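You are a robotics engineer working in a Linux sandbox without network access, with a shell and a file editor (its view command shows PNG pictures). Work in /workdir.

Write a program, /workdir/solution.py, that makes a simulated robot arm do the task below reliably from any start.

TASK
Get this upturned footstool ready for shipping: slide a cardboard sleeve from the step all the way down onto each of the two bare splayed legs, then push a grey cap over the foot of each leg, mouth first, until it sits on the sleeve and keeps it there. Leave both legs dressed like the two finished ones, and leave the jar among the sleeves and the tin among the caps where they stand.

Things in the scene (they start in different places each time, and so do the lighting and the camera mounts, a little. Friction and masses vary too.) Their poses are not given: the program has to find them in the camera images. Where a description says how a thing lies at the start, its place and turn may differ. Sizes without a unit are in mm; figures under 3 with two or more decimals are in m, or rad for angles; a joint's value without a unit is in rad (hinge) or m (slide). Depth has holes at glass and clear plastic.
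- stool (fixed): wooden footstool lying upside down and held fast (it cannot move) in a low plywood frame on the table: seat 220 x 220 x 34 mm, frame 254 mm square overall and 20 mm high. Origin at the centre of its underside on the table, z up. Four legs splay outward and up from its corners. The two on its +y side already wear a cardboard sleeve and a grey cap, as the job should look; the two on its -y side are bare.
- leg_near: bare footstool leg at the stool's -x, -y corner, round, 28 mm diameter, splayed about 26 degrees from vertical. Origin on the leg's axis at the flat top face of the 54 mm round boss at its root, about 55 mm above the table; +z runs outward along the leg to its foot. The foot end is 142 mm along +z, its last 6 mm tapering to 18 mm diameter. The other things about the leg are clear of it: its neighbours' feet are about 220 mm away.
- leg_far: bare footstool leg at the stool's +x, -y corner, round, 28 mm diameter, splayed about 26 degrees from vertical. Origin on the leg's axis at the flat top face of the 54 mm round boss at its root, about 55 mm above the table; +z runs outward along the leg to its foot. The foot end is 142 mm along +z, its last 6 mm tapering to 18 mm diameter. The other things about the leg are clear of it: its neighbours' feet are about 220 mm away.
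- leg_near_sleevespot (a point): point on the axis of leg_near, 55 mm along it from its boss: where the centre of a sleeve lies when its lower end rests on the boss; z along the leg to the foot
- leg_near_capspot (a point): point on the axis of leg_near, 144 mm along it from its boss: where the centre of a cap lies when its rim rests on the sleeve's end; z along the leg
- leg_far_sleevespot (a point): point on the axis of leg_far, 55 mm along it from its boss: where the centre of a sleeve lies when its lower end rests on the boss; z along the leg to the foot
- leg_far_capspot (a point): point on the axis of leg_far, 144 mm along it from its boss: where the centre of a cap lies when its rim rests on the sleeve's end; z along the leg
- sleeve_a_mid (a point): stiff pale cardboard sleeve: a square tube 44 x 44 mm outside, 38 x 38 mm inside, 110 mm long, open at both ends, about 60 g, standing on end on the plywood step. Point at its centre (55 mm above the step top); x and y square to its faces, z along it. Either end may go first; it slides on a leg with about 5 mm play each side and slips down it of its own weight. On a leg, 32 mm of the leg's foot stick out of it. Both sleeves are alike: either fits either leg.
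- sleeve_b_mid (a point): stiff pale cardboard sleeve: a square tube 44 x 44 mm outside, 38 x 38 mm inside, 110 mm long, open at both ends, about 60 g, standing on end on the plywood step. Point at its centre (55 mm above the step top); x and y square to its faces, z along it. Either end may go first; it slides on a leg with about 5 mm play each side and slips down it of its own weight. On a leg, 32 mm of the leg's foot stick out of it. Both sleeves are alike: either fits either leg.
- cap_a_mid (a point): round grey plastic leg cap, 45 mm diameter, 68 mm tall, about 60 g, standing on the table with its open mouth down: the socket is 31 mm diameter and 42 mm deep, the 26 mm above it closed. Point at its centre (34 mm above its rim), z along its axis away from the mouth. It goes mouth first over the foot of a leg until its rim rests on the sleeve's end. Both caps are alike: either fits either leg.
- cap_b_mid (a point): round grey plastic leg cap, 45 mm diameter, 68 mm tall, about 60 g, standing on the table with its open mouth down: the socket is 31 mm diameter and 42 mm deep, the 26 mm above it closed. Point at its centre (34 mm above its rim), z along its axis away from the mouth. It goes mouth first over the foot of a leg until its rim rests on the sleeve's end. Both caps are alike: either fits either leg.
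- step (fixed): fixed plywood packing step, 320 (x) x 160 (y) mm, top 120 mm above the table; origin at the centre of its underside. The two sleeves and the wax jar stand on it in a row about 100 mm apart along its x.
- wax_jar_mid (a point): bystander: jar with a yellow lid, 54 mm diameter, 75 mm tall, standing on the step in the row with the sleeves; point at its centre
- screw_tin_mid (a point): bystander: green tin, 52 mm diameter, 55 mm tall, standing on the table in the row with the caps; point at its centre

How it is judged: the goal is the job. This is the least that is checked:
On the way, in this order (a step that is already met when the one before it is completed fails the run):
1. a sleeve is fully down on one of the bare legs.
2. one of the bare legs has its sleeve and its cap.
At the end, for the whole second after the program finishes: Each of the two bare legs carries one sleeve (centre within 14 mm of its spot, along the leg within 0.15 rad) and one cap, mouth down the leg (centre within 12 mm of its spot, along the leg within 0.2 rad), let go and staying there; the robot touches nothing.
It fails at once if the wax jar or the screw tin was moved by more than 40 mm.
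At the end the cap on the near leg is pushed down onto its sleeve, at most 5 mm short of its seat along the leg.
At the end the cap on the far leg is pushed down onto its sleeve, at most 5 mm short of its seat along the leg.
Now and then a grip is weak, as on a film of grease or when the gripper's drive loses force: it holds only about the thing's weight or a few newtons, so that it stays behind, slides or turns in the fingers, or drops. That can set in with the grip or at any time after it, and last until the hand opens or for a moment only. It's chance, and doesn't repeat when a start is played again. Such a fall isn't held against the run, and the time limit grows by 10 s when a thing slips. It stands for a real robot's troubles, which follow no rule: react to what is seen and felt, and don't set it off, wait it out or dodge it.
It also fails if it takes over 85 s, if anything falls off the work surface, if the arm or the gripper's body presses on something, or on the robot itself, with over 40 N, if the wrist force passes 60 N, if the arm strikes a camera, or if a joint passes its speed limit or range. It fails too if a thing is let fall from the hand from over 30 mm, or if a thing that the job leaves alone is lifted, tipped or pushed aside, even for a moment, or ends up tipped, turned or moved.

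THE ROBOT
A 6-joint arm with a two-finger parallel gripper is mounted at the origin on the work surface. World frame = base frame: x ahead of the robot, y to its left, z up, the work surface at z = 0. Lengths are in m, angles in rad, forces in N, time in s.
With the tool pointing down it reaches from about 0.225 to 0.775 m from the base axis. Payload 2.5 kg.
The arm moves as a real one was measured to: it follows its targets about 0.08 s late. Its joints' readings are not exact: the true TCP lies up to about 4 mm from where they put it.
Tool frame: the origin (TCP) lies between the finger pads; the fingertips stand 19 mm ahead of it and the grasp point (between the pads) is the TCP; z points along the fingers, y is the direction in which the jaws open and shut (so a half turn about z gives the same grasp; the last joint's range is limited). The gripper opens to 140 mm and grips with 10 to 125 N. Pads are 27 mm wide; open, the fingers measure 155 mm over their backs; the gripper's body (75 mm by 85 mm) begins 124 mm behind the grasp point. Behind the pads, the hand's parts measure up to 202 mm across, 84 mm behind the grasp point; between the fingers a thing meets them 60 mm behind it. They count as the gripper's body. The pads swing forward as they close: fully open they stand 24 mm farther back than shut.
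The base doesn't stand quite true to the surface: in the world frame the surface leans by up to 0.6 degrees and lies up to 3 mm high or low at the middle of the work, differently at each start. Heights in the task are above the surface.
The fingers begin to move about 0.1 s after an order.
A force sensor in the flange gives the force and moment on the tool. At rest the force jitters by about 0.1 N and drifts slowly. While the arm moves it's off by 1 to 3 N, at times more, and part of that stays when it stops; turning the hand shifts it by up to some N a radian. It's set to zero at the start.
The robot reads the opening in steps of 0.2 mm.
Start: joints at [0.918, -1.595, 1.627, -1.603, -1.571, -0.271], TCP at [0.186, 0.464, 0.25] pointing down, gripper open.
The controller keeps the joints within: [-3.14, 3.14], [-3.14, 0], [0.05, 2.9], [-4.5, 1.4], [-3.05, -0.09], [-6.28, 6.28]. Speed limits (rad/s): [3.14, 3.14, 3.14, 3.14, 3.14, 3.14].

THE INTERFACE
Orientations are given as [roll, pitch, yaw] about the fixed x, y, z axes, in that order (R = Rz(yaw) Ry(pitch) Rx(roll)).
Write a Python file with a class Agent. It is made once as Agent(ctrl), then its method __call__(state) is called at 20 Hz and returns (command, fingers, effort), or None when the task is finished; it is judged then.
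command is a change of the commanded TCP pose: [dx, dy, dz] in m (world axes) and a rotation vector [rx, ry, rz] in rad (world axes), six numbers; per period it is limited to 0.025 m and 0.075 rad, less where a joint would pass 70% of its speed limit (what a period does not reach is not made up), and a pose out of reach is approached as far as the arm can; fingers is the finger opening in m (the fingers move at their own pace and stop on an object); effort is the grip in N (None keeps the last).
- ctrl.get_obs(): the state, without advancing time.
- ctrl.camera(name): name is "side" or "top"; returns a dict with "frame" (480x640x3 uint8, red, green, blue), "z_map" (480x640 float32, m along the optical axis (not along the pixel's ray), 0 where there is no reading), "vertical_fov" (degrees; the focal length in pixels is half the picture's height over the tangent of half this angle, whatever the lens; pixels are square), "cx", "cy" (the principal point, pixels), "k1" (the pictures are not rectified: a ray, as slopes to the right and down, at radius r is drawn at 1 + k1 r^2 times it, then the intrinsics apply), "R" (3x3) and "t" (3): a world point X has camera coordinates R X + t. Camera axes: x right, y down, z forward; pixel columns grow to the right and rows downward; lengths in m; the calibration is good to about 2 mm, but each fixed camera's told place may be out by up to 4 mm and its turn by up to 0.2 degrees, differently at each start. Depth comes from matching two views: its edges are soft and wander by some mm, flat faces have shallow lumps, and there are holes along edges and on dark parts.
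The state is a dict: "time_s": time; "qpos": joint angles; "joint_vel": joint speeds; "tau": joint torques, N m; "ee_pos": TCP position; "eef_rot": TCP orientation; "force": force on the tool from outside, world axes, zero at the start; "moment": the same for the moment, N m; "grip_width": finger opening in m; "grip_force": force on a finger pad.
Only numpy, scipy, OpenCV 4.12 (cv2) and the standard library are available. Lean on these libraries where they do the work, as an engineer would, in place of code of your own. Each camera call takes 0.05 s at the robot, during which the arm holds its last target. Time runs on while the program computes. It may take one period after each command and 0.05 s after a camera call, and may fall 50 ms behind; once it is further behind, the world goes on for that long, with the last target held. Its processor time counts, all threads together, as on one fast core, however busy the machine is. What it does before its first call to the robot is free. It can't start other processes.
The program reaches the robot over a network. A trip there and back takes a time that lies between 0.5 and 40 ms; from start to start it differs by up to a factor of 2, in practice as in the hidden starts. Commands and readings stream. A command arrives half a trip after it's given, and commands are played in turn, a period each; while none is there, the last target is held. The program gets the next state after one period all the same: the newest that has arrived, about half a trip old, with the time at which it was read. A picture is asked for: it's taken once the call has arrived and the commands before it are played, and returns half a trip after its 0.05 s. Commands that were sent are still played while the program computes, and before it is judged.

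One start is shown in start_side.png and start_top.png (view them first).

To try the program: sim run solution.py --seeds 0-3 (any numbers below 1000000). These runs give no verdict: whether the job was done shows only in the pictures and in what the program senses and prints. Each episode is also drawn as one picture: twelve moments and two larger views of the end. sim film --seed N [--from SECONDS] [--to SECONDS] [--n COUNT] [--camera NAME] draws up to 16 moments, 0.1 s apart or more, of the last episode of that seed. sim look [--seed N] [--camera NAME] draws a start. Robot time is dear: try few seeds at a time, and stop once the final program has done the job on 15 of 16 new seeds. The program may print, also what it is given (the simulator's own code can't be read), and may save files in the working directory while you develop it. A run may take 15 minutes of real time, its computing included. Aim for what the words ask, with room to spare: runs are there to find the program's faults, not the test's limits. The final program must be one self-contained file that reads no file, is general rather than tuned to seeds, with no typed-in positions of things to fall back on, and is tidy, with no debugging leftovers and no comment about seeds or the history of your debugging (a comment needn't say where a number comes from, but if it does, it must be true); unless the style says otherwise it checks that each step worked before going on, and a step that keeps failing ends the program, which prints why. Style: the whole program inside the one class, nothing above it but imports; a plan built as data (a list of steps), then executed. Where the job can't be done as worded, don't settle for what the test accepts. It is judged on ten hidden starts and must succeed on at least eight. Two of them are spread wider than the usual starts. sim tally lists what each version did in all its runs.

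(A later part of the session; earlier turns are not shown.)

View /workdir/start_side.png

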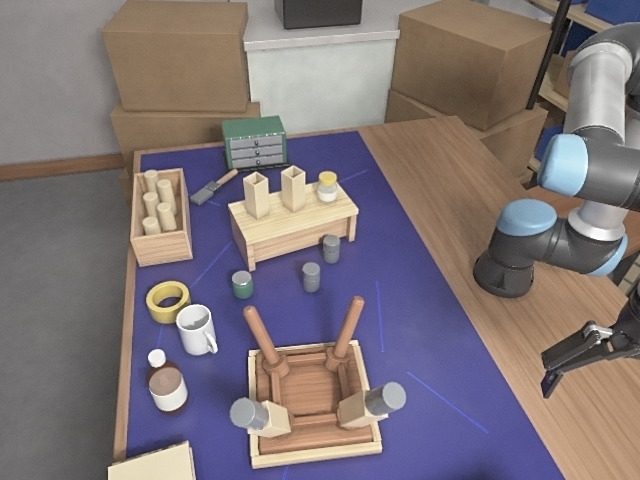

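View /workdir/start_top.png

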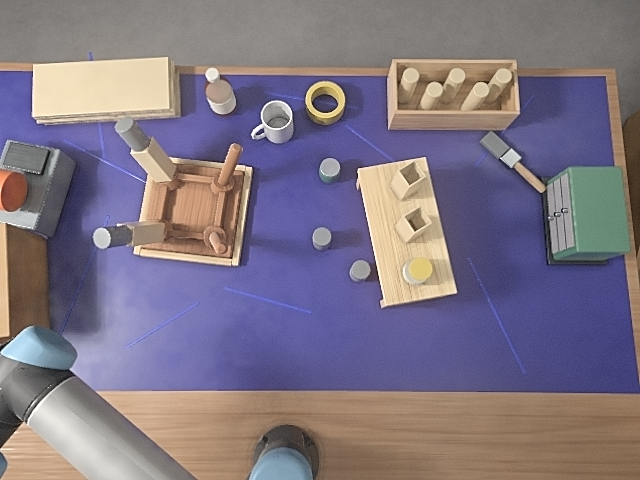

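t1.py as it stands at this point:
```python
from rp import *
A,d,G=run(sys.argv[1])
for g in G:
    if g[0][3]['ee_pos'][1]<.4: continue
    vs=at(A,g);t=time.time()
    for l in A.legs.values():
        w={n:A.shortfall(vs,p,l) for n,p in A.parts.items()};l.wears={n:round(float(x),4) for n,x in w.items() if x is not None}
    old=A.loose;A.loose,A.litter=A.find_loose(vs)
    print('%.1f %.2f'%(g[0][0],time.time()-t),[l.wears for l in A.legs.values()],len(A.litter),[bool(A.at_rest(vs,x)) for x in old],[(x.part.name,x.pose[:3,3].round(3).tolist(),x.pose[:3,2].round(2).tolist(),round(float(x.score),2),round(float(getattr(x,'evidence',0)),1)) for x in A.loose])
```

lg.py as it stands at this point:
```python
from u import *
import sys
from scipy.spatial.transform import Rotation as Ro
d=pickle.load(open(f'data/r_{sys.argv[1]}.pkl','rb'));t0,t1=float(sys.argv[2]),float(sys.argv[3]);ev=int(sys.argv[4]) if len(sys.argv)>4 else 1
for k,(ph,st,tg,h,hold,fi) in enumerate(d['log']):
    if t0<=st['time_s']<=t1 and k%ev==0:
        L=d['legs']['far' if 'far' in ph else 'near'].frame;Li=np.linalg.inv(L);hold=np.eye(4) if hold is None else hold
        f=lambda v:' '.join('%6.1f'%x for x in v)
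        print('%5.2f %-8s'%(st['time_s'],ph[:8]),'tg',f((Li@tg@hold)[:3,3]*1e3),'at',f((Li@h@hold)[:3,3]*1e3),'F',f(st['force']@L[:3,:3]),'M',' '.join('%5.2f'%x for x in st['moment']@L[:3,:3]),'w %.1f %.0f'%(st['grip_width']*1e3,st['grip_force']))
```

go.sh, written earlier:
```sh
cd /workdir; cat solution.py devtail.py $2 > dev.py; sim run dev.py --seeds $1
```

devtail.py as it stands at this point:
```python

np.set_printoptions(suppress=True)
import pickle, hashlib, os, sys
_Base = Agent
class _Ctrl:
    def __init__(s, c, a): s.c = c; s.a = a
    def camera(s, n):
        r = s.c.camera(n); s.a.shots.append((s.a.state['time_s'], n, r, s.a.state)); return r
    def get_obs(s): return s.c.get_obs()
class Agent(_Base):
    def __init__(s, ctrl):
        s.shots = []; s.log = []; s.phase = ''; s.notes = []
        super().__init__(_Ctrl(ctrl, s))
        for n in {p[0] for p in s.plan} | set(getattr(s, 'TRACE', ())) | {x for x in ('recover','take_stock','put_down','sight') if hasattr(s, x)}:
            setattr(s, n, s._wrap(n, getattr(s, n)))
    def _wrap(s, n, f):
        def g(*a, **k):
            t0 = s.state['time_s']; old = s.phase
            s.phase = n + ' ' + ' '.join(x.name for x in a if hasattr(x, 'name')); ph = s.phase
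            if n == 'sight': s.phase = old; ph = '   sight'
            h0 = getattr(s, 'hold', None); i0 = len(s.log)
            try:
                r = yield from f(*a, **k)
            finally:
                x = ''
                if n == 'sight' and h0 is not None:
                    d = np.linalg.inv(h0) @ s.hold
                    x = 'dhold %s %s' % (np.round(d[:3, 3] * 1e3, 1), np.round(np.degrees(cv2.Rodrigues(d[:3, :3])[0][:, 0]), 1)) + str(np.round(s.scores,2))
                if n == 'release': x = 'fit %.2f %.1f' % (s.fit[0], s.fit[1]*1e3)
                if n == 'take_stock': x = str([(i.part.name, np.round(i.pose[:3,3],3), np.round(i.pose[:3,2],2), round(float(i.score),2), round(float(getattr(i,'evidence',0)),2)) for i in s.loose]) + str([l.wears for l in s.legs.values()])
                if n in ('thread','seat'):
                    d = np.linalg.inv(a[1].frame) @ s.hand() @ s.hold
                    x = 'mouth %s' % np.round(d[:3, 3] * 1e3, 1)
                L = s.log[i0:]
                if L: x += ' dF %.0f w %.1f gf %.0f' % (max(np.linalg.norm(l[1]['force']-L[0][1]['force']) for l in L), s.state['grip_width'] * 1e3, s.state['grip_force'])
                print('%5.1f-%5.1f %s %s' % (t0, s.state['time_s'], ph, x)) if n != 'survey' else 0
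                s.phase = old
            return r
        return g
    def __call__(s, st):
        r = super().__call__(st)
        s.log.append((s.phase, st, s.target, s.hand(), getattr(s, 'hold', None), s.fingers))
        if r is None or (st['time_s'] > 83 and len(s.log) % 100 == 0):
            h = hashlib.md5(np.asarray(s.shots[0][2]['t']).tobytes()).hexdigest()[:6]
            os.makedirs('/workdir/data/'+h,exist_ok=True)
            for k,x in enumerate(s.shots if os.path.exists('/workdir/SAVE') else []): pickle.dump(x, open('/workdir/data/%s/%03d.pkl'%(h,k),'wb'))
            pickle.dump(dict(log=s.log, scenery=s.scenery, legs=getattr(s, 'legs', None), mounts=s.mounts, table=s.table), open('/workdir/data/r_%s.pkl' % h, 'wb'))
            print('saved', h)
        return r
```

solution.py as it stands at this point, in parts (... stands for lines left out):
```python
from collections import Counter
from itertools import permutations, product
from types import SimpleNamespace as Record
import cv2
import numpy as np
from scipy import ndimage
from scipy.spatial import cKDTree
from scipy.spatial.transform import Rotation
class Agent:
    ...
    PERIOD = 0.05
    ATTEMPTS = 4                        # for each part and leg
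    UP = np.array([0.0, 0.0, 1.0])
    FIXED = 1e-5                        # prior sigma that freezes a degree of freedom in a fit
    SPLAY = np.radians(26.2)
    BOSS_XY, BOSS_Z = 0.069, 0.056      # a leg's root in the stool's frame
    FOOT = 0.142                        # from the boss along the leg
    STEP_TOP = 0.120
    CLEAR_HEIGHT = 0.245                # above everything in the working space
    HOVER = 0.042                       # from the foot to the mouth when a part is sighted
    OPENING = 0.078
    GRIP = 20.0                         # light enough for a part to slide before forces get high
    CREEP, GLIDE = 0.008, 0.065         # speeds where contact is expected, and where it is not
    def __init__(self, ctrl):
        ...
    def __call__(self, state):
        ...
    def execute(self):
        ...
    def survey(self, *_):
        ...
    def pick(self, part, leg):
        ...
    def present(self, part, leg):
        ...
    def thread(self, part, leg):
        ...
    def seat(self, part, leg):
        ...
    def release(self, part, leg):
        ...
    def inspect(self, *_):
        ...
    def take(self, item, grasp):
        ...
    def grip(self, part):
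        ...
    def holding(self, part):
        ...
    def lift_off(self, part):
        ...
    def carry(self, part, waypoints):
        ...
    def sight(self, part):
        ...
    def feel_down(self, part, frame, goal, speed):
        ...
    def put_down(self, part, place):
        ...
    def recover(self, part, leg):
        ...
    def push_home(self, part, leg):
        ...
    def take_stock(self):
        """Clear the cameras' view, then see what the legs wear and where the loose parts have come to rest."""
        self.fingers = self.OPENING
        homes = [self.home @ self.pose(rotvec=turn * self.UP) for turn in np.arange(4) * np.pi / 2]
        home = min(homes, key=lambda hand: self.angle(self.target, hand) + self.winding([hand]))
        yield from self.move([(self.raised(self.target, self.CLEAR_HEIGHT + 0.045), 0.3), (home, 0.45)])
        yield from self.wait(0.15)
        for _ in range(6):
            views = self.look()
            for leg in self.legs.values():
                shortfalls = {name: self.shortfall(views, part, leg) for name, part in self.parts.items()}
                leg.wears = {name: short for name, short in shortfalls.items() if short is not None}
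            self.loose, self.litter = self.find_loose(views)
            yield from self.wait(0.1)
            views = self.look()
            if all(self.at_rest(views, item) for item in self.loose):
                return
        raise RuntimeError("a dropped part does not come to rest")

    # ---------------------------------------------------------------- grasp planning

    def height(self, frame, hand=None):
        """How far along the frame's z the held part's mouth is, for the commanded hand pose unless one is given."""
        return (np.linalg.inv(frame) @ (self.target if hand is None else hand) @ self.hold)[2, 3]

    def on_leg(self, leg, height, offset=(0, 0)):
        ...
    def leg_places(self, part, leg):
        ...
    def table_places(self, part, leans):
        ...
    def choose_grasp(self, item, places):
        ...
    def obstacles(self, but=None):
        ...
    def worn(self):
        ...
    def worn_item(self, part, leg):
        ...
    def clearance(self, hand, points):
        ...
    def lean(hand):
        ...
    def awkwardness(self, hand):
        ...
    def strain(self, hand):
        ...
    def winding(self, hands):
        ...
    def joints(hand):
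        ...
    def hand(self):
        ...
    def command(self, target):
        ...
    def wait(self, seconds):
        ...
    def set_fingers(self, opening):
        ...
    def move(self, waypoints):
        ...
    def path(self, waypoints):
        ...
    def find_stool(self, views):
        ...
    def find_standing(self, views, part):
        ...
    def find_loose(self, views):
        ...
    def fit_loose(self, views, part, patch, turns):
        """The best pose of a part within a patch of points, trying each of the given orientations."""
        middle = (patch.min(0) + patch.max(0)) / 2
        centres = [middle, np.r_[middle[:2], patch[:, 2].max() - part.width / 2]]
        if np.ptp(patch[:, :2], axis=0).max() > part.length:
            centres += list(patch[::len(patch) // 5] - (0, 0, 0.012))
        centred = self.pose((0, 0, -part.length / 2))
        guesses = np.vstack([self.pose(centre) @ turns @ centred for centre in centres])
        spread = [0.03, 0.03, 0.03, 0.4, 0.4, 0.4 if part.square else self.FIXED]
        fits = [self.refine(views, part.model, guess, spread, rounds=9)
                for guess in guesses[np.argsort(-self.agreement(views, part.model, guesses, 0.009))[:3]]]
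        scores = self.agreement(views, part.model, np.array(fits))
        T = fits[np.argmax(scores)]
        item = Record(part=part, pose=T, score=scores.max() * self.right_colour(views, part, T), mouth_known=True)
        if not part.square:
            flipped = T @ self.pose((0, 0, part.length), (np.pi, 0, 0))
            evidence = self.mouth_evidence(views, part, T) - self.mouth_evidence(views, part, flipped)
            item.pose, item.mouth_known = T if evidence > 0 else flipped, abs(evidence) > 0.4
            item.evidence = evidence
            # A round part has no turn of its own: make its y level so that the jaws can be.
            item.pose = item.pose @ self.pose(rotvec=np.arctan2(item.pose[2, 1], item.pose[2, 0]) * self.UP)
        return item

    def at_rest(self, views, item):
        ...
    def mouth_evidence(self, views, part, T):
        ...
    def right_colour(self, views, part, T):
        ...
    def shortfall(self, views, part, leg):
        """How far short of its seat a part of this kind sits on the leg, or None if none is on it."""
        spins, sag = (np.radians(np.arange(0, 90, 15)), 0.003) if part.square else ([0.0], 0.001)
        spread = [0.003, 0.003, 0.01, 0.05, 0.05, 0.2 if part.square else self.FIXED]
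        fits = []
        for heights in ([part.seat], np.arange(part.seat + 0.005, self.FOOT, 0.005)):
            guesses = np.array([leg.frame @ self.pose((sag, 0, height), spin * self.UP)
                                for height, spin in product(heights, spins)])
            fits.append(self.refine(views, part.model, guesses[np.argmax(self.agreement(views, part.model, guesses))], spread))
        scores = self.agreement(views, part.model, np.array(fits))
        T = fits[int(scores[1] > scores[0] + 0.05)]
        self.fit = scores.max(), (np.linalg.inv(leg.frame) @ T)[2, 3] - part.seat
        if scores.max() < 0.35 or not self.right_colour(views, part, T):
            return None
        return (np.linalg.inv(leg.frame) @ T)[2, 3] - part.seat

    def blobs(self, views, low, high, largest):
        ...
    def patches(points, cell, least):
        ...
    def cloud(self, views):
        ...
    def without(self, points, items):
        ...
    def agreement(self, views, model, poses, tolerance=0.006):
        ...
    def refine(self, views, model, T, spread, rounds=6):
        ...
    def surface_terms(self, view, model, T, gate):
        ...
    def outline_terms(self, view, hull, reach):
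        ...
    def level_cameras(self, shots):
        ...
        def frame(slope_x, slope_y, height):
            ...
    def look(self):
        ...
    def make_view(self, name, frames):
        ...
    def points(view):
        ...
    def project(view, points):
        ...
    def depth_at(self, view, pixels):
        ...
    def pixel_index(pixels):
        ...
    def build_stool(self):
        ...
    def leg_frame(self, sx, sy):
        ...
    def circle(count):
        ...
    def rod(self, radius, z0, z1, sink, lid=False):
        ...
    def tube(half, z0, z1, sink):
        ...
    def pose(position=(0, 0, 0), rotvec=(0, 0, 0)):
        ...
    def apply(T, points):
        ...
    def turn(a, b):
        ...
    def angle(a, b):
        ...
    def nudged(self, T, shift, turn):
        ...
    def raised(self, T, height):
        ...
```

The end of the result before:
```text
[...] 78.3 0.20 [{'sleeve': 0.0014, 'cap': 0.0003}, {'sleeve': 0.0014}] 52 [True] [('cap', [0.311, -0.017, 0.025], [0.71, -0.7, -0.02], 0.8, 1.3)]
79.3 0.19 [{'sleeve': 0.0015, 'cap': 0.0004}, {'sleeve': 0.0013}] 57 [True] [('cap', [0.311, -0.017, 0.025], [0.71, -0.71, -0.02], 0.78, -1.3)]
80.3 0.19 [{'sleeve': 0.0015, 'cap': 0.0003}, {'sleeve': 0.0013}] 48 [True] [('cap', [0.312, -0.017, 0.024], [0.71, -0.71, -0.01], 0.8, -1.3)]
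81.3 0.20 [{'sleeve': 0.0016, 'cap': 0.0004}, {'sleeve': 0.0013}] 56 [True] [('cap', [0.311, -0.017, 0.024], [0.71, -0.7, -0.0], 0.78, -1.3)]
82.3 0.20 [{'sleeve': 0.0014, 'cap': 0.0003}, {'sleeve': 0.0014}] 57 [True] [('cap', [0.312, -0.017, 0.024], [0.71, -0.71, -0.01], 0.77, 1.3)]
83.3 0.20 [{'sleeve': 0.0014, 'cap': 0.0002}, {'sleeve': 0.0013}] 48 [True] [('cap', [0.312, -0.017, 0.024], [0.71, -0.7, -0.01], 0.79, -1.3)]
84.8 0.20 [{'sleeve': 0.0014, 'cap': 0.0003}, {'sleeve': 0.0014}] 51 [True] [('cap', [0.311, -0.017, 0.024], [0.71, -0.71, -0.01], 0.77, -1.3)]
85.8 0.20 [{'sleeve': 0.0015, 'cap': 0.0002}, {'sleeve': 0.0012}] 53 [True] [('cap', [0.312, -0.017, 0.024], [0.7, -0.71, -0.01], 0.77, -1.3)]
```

```bash
cd /workdir; python3 - <<'E'
s=open('solution.py').read()
def rep(a,b,new):
    global s
    i=s.index(a);j=s.index(b,i);s=s[:i]+new+s[j:]
rep("        middle = (patch.min(0) + patch.max(0)) / 2","        scores = self.agreement(views, part.model, np.array(fits))\n        T = fits[np.argmax",'''        low, high = np.percentile(patch, (4, 96), axis=0)
        middle = (low + high) / 2
        centres = [middle, np.r_[middle[:2], high[2] - part.width / 2]]
        if (high - low)[:2].max() > part.length:
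            centres += list(patch[::len(patch) // 5] - (0, 0, 0.012))

        def best(guesses, count):
            return guesses[np.argsort(-self.agreement(views, part.model, guesses, 0.009))[:count]]

        centred = turns @ self.pose((0, 0, -part.length / 2))
        guesses = best(np.vstack([self.pose(centre) @ centred for centre in centres]), 10)
        shifts = np.array([self.pose(shift) for shift in product((-0.008, 0, 0.008), repeat=3)])
        guesses = best(np.vstack([best(shifts @ guess, 1) for guess in guesses]), 3)
        spread = [0.03, 0.03, 0.03, 0.4, 0.4, 0.4 if part.square else self.FIXED]
        fits = [self.refine(views, part.model, guess, spread, rounds=9) for guess in guesses]
''')
rep("        for _ in range(6):\n            views = self.look()","    # ---------------------------------------------------------------- grasp planning",'''        for looks_left in range(5, -1, -1):
            views = self.look()
            for leg in self.legs.values():
                shortfalls = {name: self.shortfall(views, part, leg) for name, part in self.parts.items()}
                leg.wears = {name: short for name, short in shortfalls.items() if short is not None}
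            self.loose, self.litter = self.find_loose(views)
            if len(self.loose) + len(self.worn()) < 4 and looks_left > 3:
                continue
            yield from self.wait(0.1)
            views = self.look()
            if all(self.at_rest(views, item) for item in self.loose):
                return
        raise RuntimeError("a dropped part does not come to rest")

''')
open('solution.py','w').write(s)
E
cat >> t1.py <<'E'
print(A.litter.mean(0),A.litter.std(0))
E
OMP_NUM_THREADS=1 python3 t1.py 72a447 | cut -c1-230 | sed -n '1,10p;$p'
sed -i "s/DROPS = .*/DROPS = {'present sleeve far': 1.7, 'present cap near': 1.6}/" inj1.py; ./go.sh 4-5 inj1.py | grep -v "  sight dhold \[ *-*0\.. *-*0\.. "
```

```text
8.0 0.51 [{}, {}] 45 [True, False, True, True] [('sleeve', [0.538, -0.369, 0.122], [-0.03, 0.01, 1.0], 0.9, 0.0), ('sleeve', [0.231, 0.073, 0.024], [0.94, -0.35, -0.01], 0.9, 0.0), ('cap', [0.564, -0.033, -0.0], [-0.0, -0.0, 1.0],
9.1 0.51 [{}, {}] 46 [True, True, True, True] [('sleeve', [0.538, -0.369, 0.122], [-0.02, 0.01, 1.0], 0.95, 0.0), ('sleeve', [0.231, 0.073, 0.024], [0.94, -0.35, -0.01], 0.91, 0.0), ('cap', [0.462, -0.058, 0.0], [0.01, 0.03, 1.0],
10.0 0.51 [{}, {}] 49 [True, True, True, True] [('sleeve', [0.334, 0.034, 0.024], [-0.94, 0.35, 0.01], 0.9, 0.0), ('sleeve', [0.538, -0.369, 0.122], [-0.02, 0.01, 1.0], 0.92, 0.0), ('cap', [0.563, -0.034, -0.001], [0.02, 0.01, 1.0
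11.1 0.53 [{}, {}] 44 [True, True, True, True] [('sleeve', [0.538, -0.369, 0.122], [-0.02, 0.01, 1.0], 0.89, 0.0), ('sleeve', [0.334, 0.035, 0.024], [-0.94, 0.35, 0.01], 0.89, 0.0), ('cap', [0.564, -0.034, -0.001], [-0.0, 0.01, 1.
12.0 0.52 [{}, {}] 45 [True, True, True, True] [('sleeve', [0.538, -0.369, 0.122], [-0.02, 0.01, 1.0], 0.88, 0.0), ('sleeve', [0.231, 0.073, 0.025], [0.94, -0.35, -0.01], 0.9, 0.0), ('cap', [0.462, -0.059, 0.0], [0.01, 0.04, 1.0],
13.0 0.51 [{}, {}] 56 [True, True, True, True] [('sleeve', [0.538, -0.369, 0.122], [-0.02, 0.01, 1.0], 0.87, 0.0), ('sleeve', [0.231, 0.073, 0.024], [0.94, -0.35, -0.01], 0.9, 0.0), ('cap', [0.564, -0.034, -0.001], [0.0, 0.01, 1.0
13.9 0.50 [{}, {}] 45 [True, True, True, True] [('sleeve', [0.231, 0.073, 0.024], [0.94, -0.35, -0.01], 0.91, 0.0), ('sleeve', [0.538, -0.369, 0.122], [-0.02, 0.01, 1.0], 0.88, 0.0), ('cap', [0.563, -0.034, -0.001], [0.01, 0.02, 1
14.9 0.52 [{}, {}] 50 [True, True, True, True] [('sleeve', [0.538, -0.369, 0.122], [-0.02, 0.01, 1.0], 0.9, 0.0), ('sleeve', [0.231, 0.073, 0.024], [0.94, -0.35, -0.01], 0.92, 0.0), ('cap', [0.564, -0.034, -0.001], [0.0, 0.01, 1.0
67.5 0.19 [{'sleeve': 0.0015, 'cap': 0.0007}, {'sleeve': 0.0014}] 50 [False, False, False, False] [('cap', [0.313, -0.016, 0.027], [0.7, -0.71, -0.01], 0.72, -1.3)]
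68.5 0.19 [{'sleeve': 0.0014, 'cap': 0.0001}, {'sleeve': 0.0013}] 44 [True] [('cap', [0.312, -0.017, 0.024], [0.71, -0.7, -0.02], 0.78, -1.3)]
[0.2917 0.5608 0.0653] [0.0078 0.0017 0.0307]
seed 4: ran (33.98 s, 4.58 s of it while the program computed)
  peaks (forces smoothed over 0.04 s; joint_speed as a share of its limit): {'wrist_N': 19.83, 'joint_speed': 0.48}
  printed:
      0.0-  4.2 pick sleeve near  dF 7 w 43.5 gf 20
      6.3-  6.5    sight dhold [-2.4 -3.8  1. ] [0.1 0.3 0.1][0.82 0.82] dF 1 w 43.5 gf 20
      4.2-  6.5 present sleeve near  dF 5 w 43.5 gf 20
      6.5- 10.2 thread sleeve near mouth [ -0.7  -0.1 130.4] dF 2 w 43.5 gf 20
     10.2- 13.8 seat sleeve near mouth [-1.2  0.5  1.6] dF 21 w 43.5 gf 21
     13.8- 15.5 release sleeve near fit 0.92 1.8 dF 18 w 78.0 gf 0
     15.5- 18.3 pick sleeve far  dF 7 w 43.7 gf 21
    DROP 20.05
     18.3- 20.6 present sleeve far  dF 4 w 0.0 gf 0
    20.6 s, present (sleeve, far leg): it slipped out of the fingers
     20.6- 25.1 take_stock  [('cap', array([ 0.542, -0.102, -0.001]), array([-0.07, -0.01,  1.  ]), 0.91, 2.29), ('cap', array([ 0.438, -0.105, -0.001]), array([-0.05, -0.01,  1.  ]), 0.87, 3.0)][{'sleeve': np.float64(0.0019783150812298367)}, {}] dF 4 w 78.0 gf 0
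     20.6- 25.1 recover sleeve far  dF 4 w 78.0 gf 0
     25.1- 25.1 pick sleeve far 
    25.1 s, pick (sleeve, far leg): no loose sleeve is in sight
     25.1- 28.0 take_stock  [('cap', array([ 0.542, -0.102, -0.001]), array([-0.08, -0.01,  1.  ]), 0.92, 2.16), ('cap', array([ 0.438, -0.104, -0.   ]), array([-0.06, -0.02,  1.  ]), 0.87, 2.91)][{'sleeve': np.float64(0.0016949299577545818)}, {}] dF 1 w 78.0 gf 0
     25.1- 28.0 recover sleeve far  dF 1 w 78.0 gf 0
     28.0- 28.0 pick sleeve far 
    28.0 s, pick (sleeve, far leg): no loose sleeve is in sight
     28.0- 32.4 take_stock  [('cap', array([ 0.542, -0.102, -0.   ]), array([-0.09, -0.  ,  1.  ]), 0.89, 2.18), ('cap', array([ 0.439, -0.104, -0.   ]), array([-0.06, -0.03,  1.  ]), 0.83, 3.03), ('sleeve', array([ 0.926,  0.045, -0.039]), array([-0.19, -0.22,  0.96]), 0.38, 0.0)][{'sleeve': np.float64(0.0019769329539779112)}, {}] dF 1 w 78.0 gf 0
     28.0- 32.4 recover sleeve far  dF 1 w 78.0 gf 0
     32.4- 32.4 pick sleeve far 
    32.4 s, pick (sleeve, far leg): no grasp is within reach and clear of the things around
    Giving up: pick (sleeve, far leg) keeps failing.
    saved f9f618
seed 5: ran (28.64 s, 1.49 s of it while the program computed)
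  peaks (forces smoothed over 0.04 s; joint_speed as a share of its limit): {'wrist_N': 15.5, 'joint_speed': 0.42}
  printed:
      0.0-  4.3 pick sleeve near  dF 5 w 43.5 gf 20
      6.7-  6.9    sight dhold [-1.3 -5.4  2.4] [ 0.1  0.6 -0.1][0.85 0.85] dF 1 w 43.5 gf 20
      4.3-  6.9 present sleeve near  dF 7 w 43.5 gf 20
      6.9- 10.5 thread sleeve near mouth [ -0.1  -0.  130.2] dF 1 w 43.5 gf 20
     10.5- 14.1 seat sleeve near mouth [-0.6  0.5  2.2] dF 16 w 43.5 gf 21
     14.1- 15.7 release sleeve near fit 0.95 2.3 dF 14 w 78.0 gf 0
     15.7- 19.2 pick sleeve far  dF 8 w 43.5 gf 21
    DROP 20.9417
     19.2- 21.5 present sleeve far  dF 5 w 0.0 gf 0
    21.5 s, present (sleeve, far leg): it slipped out of the fingers
     21.5- 24.2 take_stock  [('sleeve', array([0.819, 0.069, 0.03 ]), array([-0.73,  0.69, -0.  ]), 0.81, 0.0), ('cap', array([ 0.483, -0.149,  0.001]), array([-0.  ,  0.05,  1.  ]), 0.87, 2.44), ('cap', array([ 0.626, -0.074, -0.001]), array([-0.01,  0.04,  1.  ]), 0.93, 2.4)][{'sleeve': np.float64(0.0022103494200407525)}, {}] dF 9 w 78.0 gf 0
     21.5- 24.2 recover sleeve far  dF 9 w 78.0 gf 0
     24.2- 24.2 pick sleeve far 
    24.2 s, pick (sleeve, far leg): no grasp is within reach and clear of the things around
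     24.2- 25.6 take_stock  [('sleeve', array([0.819, 0.069, 0.031]), array([-0.73,  0.69, -0.  ]), 0.8, 0.0), ('cap', array([ 0.626, -0.074, -0.001]), array([-0.01,  0.04,  1.  ]), 0.94, 2.7), ('cap', array([ 0.489, -0.149,  0.001]), array([-0.11,  0.05,  0.99]), 0.92, 2.44)][{'sleeve': np.float64(0.0022246939809009714)}, {}] dF 1 w 78.0 gf 0
     24.2- 25.6 recover sleeve far  dF 1 w 78.0 gf 0
     25.6- 25.6 pick sleeve far 
    25.6 s, pick (sleeve, far leg): no grasp is within reach and clear of the things around
     25.6- 27.1 take_stock  [('sleeve', array([0.739, 0.144, 0.03 ]), array([ 0.73, -0.69,  0.01]), 0.86, 0.0), ('cap', array([ 0.626, -0.075, -0.001]), array([-0.01,  0.05,  1.  ]), 0.93, 2.79), ('cap', array([ 0.483, -0.15 ,  0.001]), array([-0.01,  0.06,  1.  ]), 0.89, 2.48)][{'sleeve': np.float64(0.0022325400606222068)}, {}] dF 1 w 78.0 gf 0
     25.6- 27.1 recover sleeve far  dF 1 w 78.0 gf 0
     27.1- 27.1 pick sleeve far 
    27.1 s, pick (sleeve, far leg): no grasp is within reach and clear of the things around
    Giving up: pick (sleeve, far leg) keeps failing.
    saved 94bfa9
seed 4 drawn, picture: /workdir/pics/film_15_4.png
seed 5 drawn, picture: /workdir/pics/film_15_5.png
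2 run
```

```bash
cd /workdir; python3 -c "
import cv2,numpy as np
cv2.imwrite('h.png',np.vstack([cv2.imread(f'pics/film_15_{k}.png')[675:] for k in (4,5)]))"
```

View /workdir/h.png

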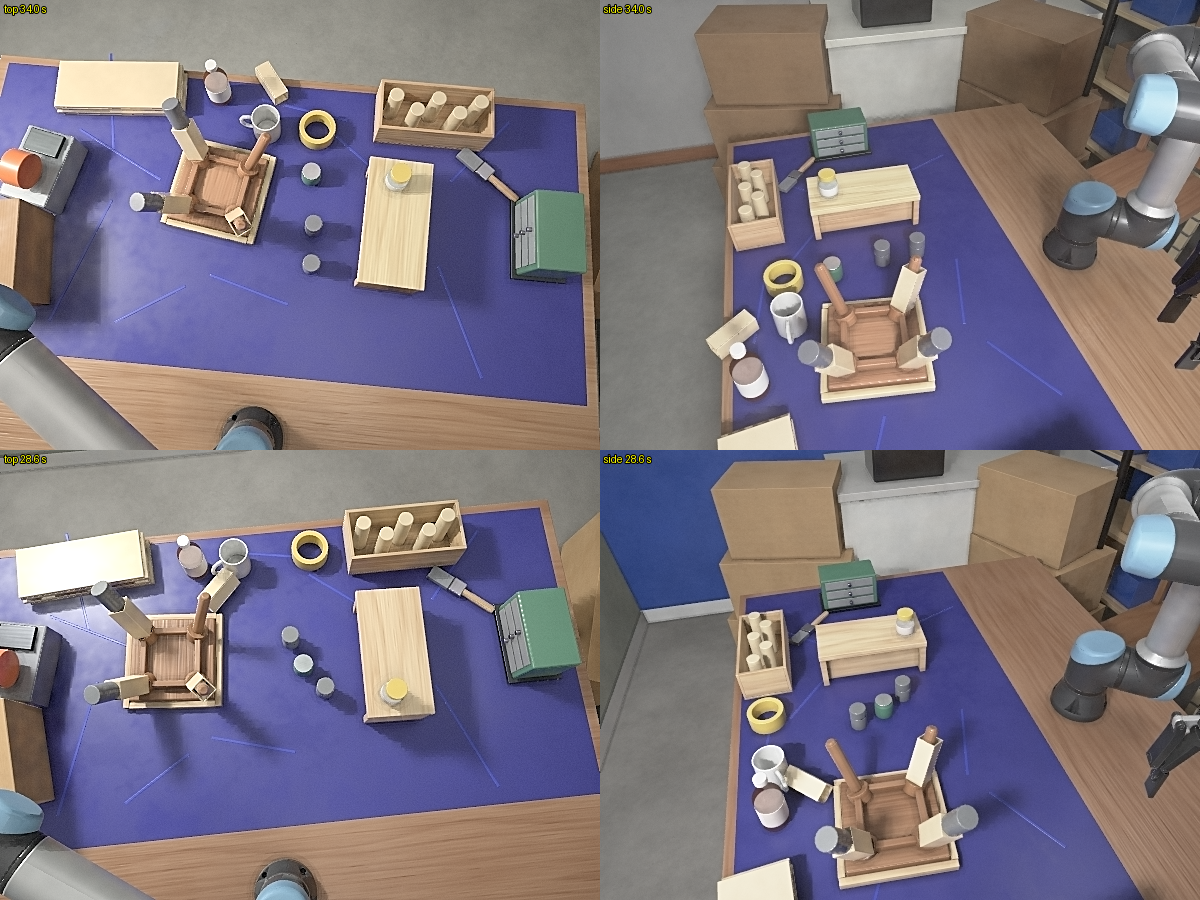

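```bash
cd /workdir; rm -rf SAVE data/f9f618; python3 - <<'E'
s=open('solution.py').read()
s=s.replace('''        T = fits[np.argmax(scores)]
        item =''','''        T = fits[np.argmax(scores)]
        if abs(T[2, 2]) > np.cos(0.2):  # so near to upright that it must be standing
            T = self.nudged(T, np.zeros(3), np.cross(T[:3, 2], np.sign(T[2, 2]) * self.UP))
            T = self.refine(views, part.model, T, [0.01, 0.01, 0.01, self.FIXED, self.FIXED, spread[5]])
        item =''')
open('solution.py','w').write(s)
s=open('devtail.py').read()
s=s.replace("        if r is None or","""        weak = s.hold is not None and s.fingers == 0 and st['grip_force'] < 16.5 and st['grip_width'] > .036
        if weak != getattr(s, 'weak', False): print('   WEAK', weak, '%.2f' % st['time_s'], s.phase, 'gf %.1f' % st['grip_force'])
        s.weak = weak
        if r is None or""")
s=s.replace("if n != 'survey' else 0","if n != 'survey' and (VERB or s.odd(n, L, locals())) else 0")
s+='''
    def odd(s, n, L, v):
        if n == 'sight': return 'd' in v and (np.abs(v['d'][:3, 3]).max() > (.002 if 'thread' in s.phase else .008) or max(s.scores) < .45)
        if n in ('recover', 'take_stock', 'put_down'): return True
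        dt = s.state['time_s'] - v['t0']
        dF = max([np.linalg.norm(l[1]['force'] - L[0][1]['force']) for l in L] + [0])
        if n == 'thread': return dt > 3.8 or dF > 4
        if n == 'seat': return abs(v['d'][2, 3] - v['a'][0].seat) > .003 or dF > 28
        if n == 'release': return dt > 2 or s.fit[0] < .7 or abs(s.fit[1]) > .003
        return dt > 4.5 or dF > 14
VERB = os.path.exists('/workdir/VERB')
'''
s=s.replace("if n in ('thread','seat'):","if n in ('thread','seat') and s.hold is not None:")
open('devtail.py','w').write(s)
E
touch SAVE; time ./go.sh 10-17 | grep -v "drawn\|printed"
```

```text
seed 10: ran (58.88 s, 0.38 s of it while the program computed)
  peaks (forces smoothed over 0.04 s; joint_speed as a share of its limit): {'wrist_N': 22.27, 'joint_speed': 0.49}
     39.7- 39.9    sight dhold [ 1.3 -2.3  1.4] [ 0.  -1.1  0. ][0.63 0.65] dF 1 w 44.2 gf 20
    Both legs are dressed.
    saved 016cbf
seed 11: ran (58.92 s, 0.76 s of it while the program computed)
  peaks (forces smoothed over 0.04 s; joint_speed as a share of its limit): {'wrist_N': 18.28, 'joint_speed': 0.5}
    Both legs are dressed.
    saved 07040a
seed 12: ran (74.45 s, 0.95 s of it while the program computed)
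  peaks (forces smoothed over 0.04 s; joint_speed as a share of its limit): {'wrist_N': 27.61, 'joint_speed': 0.49}
     10.3- 14.1 seat sleeve near mouth [-0.8  0.2  1.3] dF 30 w 43.5 gf 22
       WEAK True 33.89 present cap near gf 3.5
       WEAK False 34.49 present cap near gf 0.0
    34.6 s, present (cap, near leg): it slipped out of the fingers
     34.6- 37.7 take_stock  [('cap', array([ 0.581, -0.123, -0.002]), array([-0.,  0.,  1.]), 0.88, 2.5), ('cap', array([ 0.511, -0.131, -0.001]), array([-0.,  0.,  1.]), 0.88, 2.84)][{'sleeve': np.float64(0.001908089170919225)}, {'sleeve': np.float64(0.00032440653581070067)}] dF 5 w 78.0 gf 0
     34.6- 37.7 recover cap near  dF 5 w 78.0 gf 0
     47.6- 47.8    sight dhold [2.3 3.5 1.6] [-0. -0. -0.][0.64 0.67] dF 1 w 44.2 gf 20
     47.8- 49.5 seat cap near mouth [ -3.8   2.8 113.2] dF 11 w 44.2 gf 21
       WEAK True 54.23 present cap far gf 5.8
       WEAK False 54.83 present cap far gf 0.0
    55.0 s, present (cap, far leg): it slipped out of the fingers
     55.0- 58.0 take_stock  [('cap', array([ 0.587, -0.119, -0.002]), array([-0., -0.,  1.]), 0.87, 3.06)][{'sleeve': np.float64(0.00213380944831712), 'cap': np.float64(0.0003707808861805745)}, {'sleeve': np.float64(0.00039356734552836725)}] dF 5 w 78.0 gf 0
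     55.0- 58.0 recover cap far  dF 5 w 78.0 gf 0
    Both legs are dressed.
    saved 258e3d
seed 13: ran (60.08 s, 0.43 s of it while the program computed)
  peaks (forces smoothed over 0.04 s; joint_speed as a share of its limit): {'wrist_N': 22.9, 'joint_speed': 0.48}
     24.8- 29.1 seat sleeve far mouth [-0.3  0.1 -5.4] dF 4 w 43.7 gf 21
     30.8- 34.1 pick cap near  dF 20 w 44.2 gf 20
       WEAK True 34.30 present cap near gf 13.5
     40.2- 42.7 seat cap near mouth [ -0.6  -0.1 104.6] dF 3 w 44.4 gf 13
       WEAK False 42.66 release cap near gf 12.8
     42.7- 44.4 release cap near fit 0.58 -0.4 dF 6 w 78.0 gf 0
     44.4- 47.5 pick cap far  dF 14 w 44.2 gf 20
    Both legs are dressed.
    saved 2e77e9
seed 14: ran (68.23 s, 0.92 s of it while the program computed)
  peaks (forces smoothed over 0.04 s; joint_speed as a share of its limit): {'wrist_N': 19.0, 'joint_speed': 0.5}
      0.0-  6.3 pick sleeve near  dF 6 w 78.0 gf 0
    6.3 s, pick (sleeve, near leg): the fingers get no firm hold of it
      6.3-  9.8 take_stock  [('sleeve', array([ 0.421, -0.379,  0.122]), array([-0.,  0.,  1.]), 0.79, 0.0), ('sleeve', array([ 0.615, -0.37 ,  0.122]), array([-0.,  0.,  1.]), 0.9, 0.0), ('cap', array([ 0.612, -0.047, -0.   ]), array([-0.,  0.,  1.]), 0.89, 2.44), ('cap', array([ 0.48 , -0.121, -0.   ]), array([-0.,  0.,  1.]), 0.89, 2.69)][{}, {}] dF 3 w 78.0 gf 0
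      6.3-  9.8 recover sleeve near  dF 3 w 78.0 gf 0
    Both legs are dressed.
    saved 77e007
seed 15: ran (60.03 s, 0.34 s of it while the program computed)
  peaks (forces smoothed over 0.04 s; joint_speed as a share of its limit): {'wrist_N': 17.97, 'joint_speed': 0.5}
     10.5- 14.7 seat sleeve near mouth [-0.4 -0.2 -5.3] dF 3 w 43.5 gf 17
       WEAK True 21.43 present sleeve far gf 6.0
       WEAK False 21.58 present sleeve far gf 28.6
     31.2- 34.4 pick cap near  dF 15 w 44.2 gf 20
     36.7- 36.9    sight dhold [-2.   8.9  2.4] [-0.  -0.6  0. ][0.64 0.65] dF 0 w 44.2 gf 20
     36.9- 40.8 thread cap near mouth [ -1.1   0.9 130.6] dF 5 w 44.2 gf 20
     44.3- 47.5 pick cap far  dF 15 w 44.2 gf 20
    Both legs are dressed.
    saved d3193f
seed 16: ran (66.81 s, 0.55 s of it while the program computed)
  peaks (forces smoothed over 0.04 s; joint_speed as a share of its limit): {'wrist_N': 18.61, 'joint_speed': 0.49}
     39.9- 40.0    sight dhold [ 0.5 -2.9  2.1] [0. 0. 0.][0.71 0.67] dF 1 w 44.2 gf 20
     40.0- 41.8 seat cap near mouth [ -3.1  -0.3 113. ] dF 16 w 44.2 gf 21
       WEAK True 46.62 present cap far gf 8.5
       WEAK False 47.22 present cap far gf 0.0
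    47.4 s, present (cap, far leg): it slipped out of the fingers
     47.4- 50.4 take_stock  [('cap', array([ 0.524, -0.157, -0.   ]), array([-0.,  0.,  1.]), 0.86, 3.04)][{'sleeve': np.float64(0.002121159833822911), 'cap': np.float64(-0.000427613832630111)}, {'sleeve': np.float64(0.0006922168898891579)}] dF 5 w 78.0 gf 0
     47.4- 50.4 recover cap far  dF 5 w 78.0 gf 0
    Both legs are dressed.
    saved d13073
seed 17: ran (59.74 s, 0.34 s of it while the program computed)
  peaks (forces smoothed over 0.04 s; joint_speed as a share of its limit): {'wrist_N': 23.8, 'joint_speed': 0.5}
     42.6- 44.2 release cap near fit 0.65 -0.5 dF 16 w 78.0 gf 0
    Both legs are dressed.
    saved c3ef2f
8 run

real	3m32.808s
user	0m0.028s
sys	0m0.006s
```

```bash
cd /workdir; python3 lg.py 77e007 3.5 6.4 2 | cut -c1-6,62-; python3 lg.py 2e77e9 33.3 34.6 1 | cut -c1-6,62-; python3 -c "
import cv2,numpy as np,glob
ims=[cv2.resize(cv2.imread(glob.glob(f'pics/film_*_{k}.png')[0])[675+90:,600+60:600+460],None,fx=1.2,fy=1.2) for k in range(10,18)]
cv2.imwrite('h.png',np.vstack([np.hstack(ims[:4]),np.hstack(ims[4:])]))"
```

View /workdir/h.png

```text
 3.59 5 F   -1.4   -0.2   -0.6 M -0.03 -0.02 -0.01 w 78.0 0
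 3.69 5 F   -0.8   -0.0   -1.5 M -0.04 -0.00 -0.01 w 78.0 0
 3.79 8 F   -0.8    0.8   -0.6 M -0.04 -0.01 -0.01 w 78.0 0
 3.89 7 F   -0.6   -0.2   -0.7 M -0.03 -0.02 -0.03 w 78.0 0
 3.99 0 F   -0.6    0.2   -0.2 M -0.03 -0.02 -0.01 w 78.0 0
 4.09 9 F   -0.5   -0.1   -0.3 M -0.04 -0.01 -0.00 w 78.0 0
 4.19 9 F   -0.5    0.3   -0.3 M -0.03 -0.01 -0.02 w 72.5 0
 4.29 0 F   -0.4    0.3    0.3 M -0.07 -0.12 -0.03 w 57.3 0
 4.39 2 F   -2.0    0.2    1.9 M -0.16 -0.05 -0.06 w 53.1 18
 4.49 2 F   -1.7   -0.0    2.0 M -0.14 -0.05 -0.06 w 53.1 18
 4.59 2 F   -1.9    0.1    2.0 M -0.13 -0.05 -0.06 w 53.1 18
 4.69 2 F   -1.7    0.2    2.0 M -0.13 -0.07 -0.06 w 53.1 18
 4.79 0 F   -0.7    0.5   -0.2 M -0.04 -0.01 -0.00 w 62.3 0
 4.89 9 F   -0.5    0.6   -0.2 M -0.04 -0.02 -0.01 w 72.2 0
 4.99 9 F   -0.5    0.5   -0.3 M -0.04 -0.02 -0.01 w 78.0 0
 5.09 9 F   -0.6    0.4   -0.3 M -0.04 -0.01 -0.01 w 78.0 0
 5.19 9 F   -0.6    0.6   -0.2 M -0.04 -0.01 -0.00 w 78.0 0
 5.29 9 F   -0.7    0.8   -0.5 M -0.03 -0.01 -0.00 w 72.5 0
 5.39 9 F   -0.6    0.6   -0.3 M -0.05 -0.02  0.00 w 57.3 0
 5.49 1 F   -2.3    0.3    2.0 M -0.15  0.04 -0.05 w 53.1 18
 5.59 1 F   -2.0    0.2    1.7 M -0.14  0.03 -0.05 w 53.1 18
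 5.69 9 F   -0.1    0.7   -1.0 M -0.05 -0.02 -0.00 w 43.5 14
 5.79 9 F   -0.7    0.8   -0.5 M -0.02 -0.03  0.01 w 43.9 4
 5.89 9 F   -0.5    1.0   -0.5 M -0.02 -0.02  0.00 w 43.9 4
 5.99 9 F   -0.6    0.6   -0.4 M -0.05  0.00 -0.00 w 55.9 0
 6.09 9 F   -0.7    0.8    0.0 M -0.04 -0.01 -0.01 w 69.7 0
 6.19 9 F   -0.7    0.9   -0.3 M -0.04  0.00  0.00 w 78.0 0
 6.29 9 F   -0.7    0.8   -0.5 M -0.04 -0.01 -0.01 w 78.0 0
 6.39 9 F   -0.6    0.9   -0.2 M -0.04 -0.01 -0.01 w 78.0 0
33.30 5 F   -0.1    4.2    0.3 M  0.05  0.01 -0.07 w 78.0 0
33.35 1 F   -0.2    5.7   -0.6 M  0.05  0.00 -0.06 w 78.0 0
33.40 1 F    0.4    5.6   -0.7 M  0.05  0.00 -0.07 w 78.0 0
33.45 6 F    0.3    4.9    0.0 M  0.05  0.01 -0.06 w 78.0 0
33.50 0 F   -0.2    5.4   -0.2 M  0.05 -0.00 -0.06 w 78.0 0
33.55 2 F   -0.1    5.8   -0.5 M  0.06 -0.01 -0.08 w 78.0 0
33.60 2 F    0.1    5.1   -0.5 M  0.03 -0.01 -0.07 w 78.0 0
33.65 7 F    0.0    5.4   -0.5 M  0.04 -0.01 -0.07 w 78.0 0
33.70 6 F    0.1    5.0   -0.6 M  0.04 -0.01 -0.08 w 78.0 0
33.75 6 F   -0.1    5.1   -0.4 M  0.05 -0.00 -0.06 w 74.1 0
33.80 6 F   -0.2    5.4   -0.1 M  0.04 -0.00 -0.07 w 66.5 0
33.85 6 F   -0.6    5.2   -0.2 M  0.05  0.01 -0.06 w 58.9 0
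33.90 7 F   -0.7    5.5   -0.0 M  0.08 -0.02 -0.04 w 51.3 0
33.95 7 F  -10.5   -0.2   13.0 M -1.47  0.65 -0.79 w 44.2 20
34.00 7 F   -1.8    4.8    1.2 M -0.02  0.12 -0.09 w 44.2 20
34.05 7 F   -1.8    5.0    1.3 M -0.03  0.12 -0.10 w 44.2 20
34.10 7 F   -1.6    4.7    1.5 M -0.03  0.13 -0.10 w 44.2 20
34.15 4 F   -1.4    4.9    0.9 M  0.06  0.04 -0.03 w 44.2 20
34.20 4 F   -1.3    5.0    0.9 M  0.07  0.03 -0.04 w 44.2 20
34.25 5 F   -0.8    4.9   -0.4 M  0.08  0.01 -0.03 w 44.4 17
34.30 6 F    0.1    4.9   -0.8 M  0.04 -0.01 -0.06 w 44.4 13
34.35 3 F    0.1    4.5   -1.2 M  0.04 -0.00 -0.05 w 44.4 13
34.40 7 F    0.1    5.2   -1.0 M  0.06 -0.00 -0.05 w 44.4 13
34.45 0 F    0.7    4.8   -1.2 M  0.05 -0.02 -0.07 w 44.4 13
34.50 3 F    0.5    4.8   -1.2 M  0.03 -0.02 -0.06 w 44.4 13
34.55 2 F   -0.3    4.8   -0.9 M  0.04 -0.01 -0.05 w 44.4 13
34.60 0 F    0.1    5.9   -0.9 M  0.05  0.00 -0.07 w 44.4 13
```

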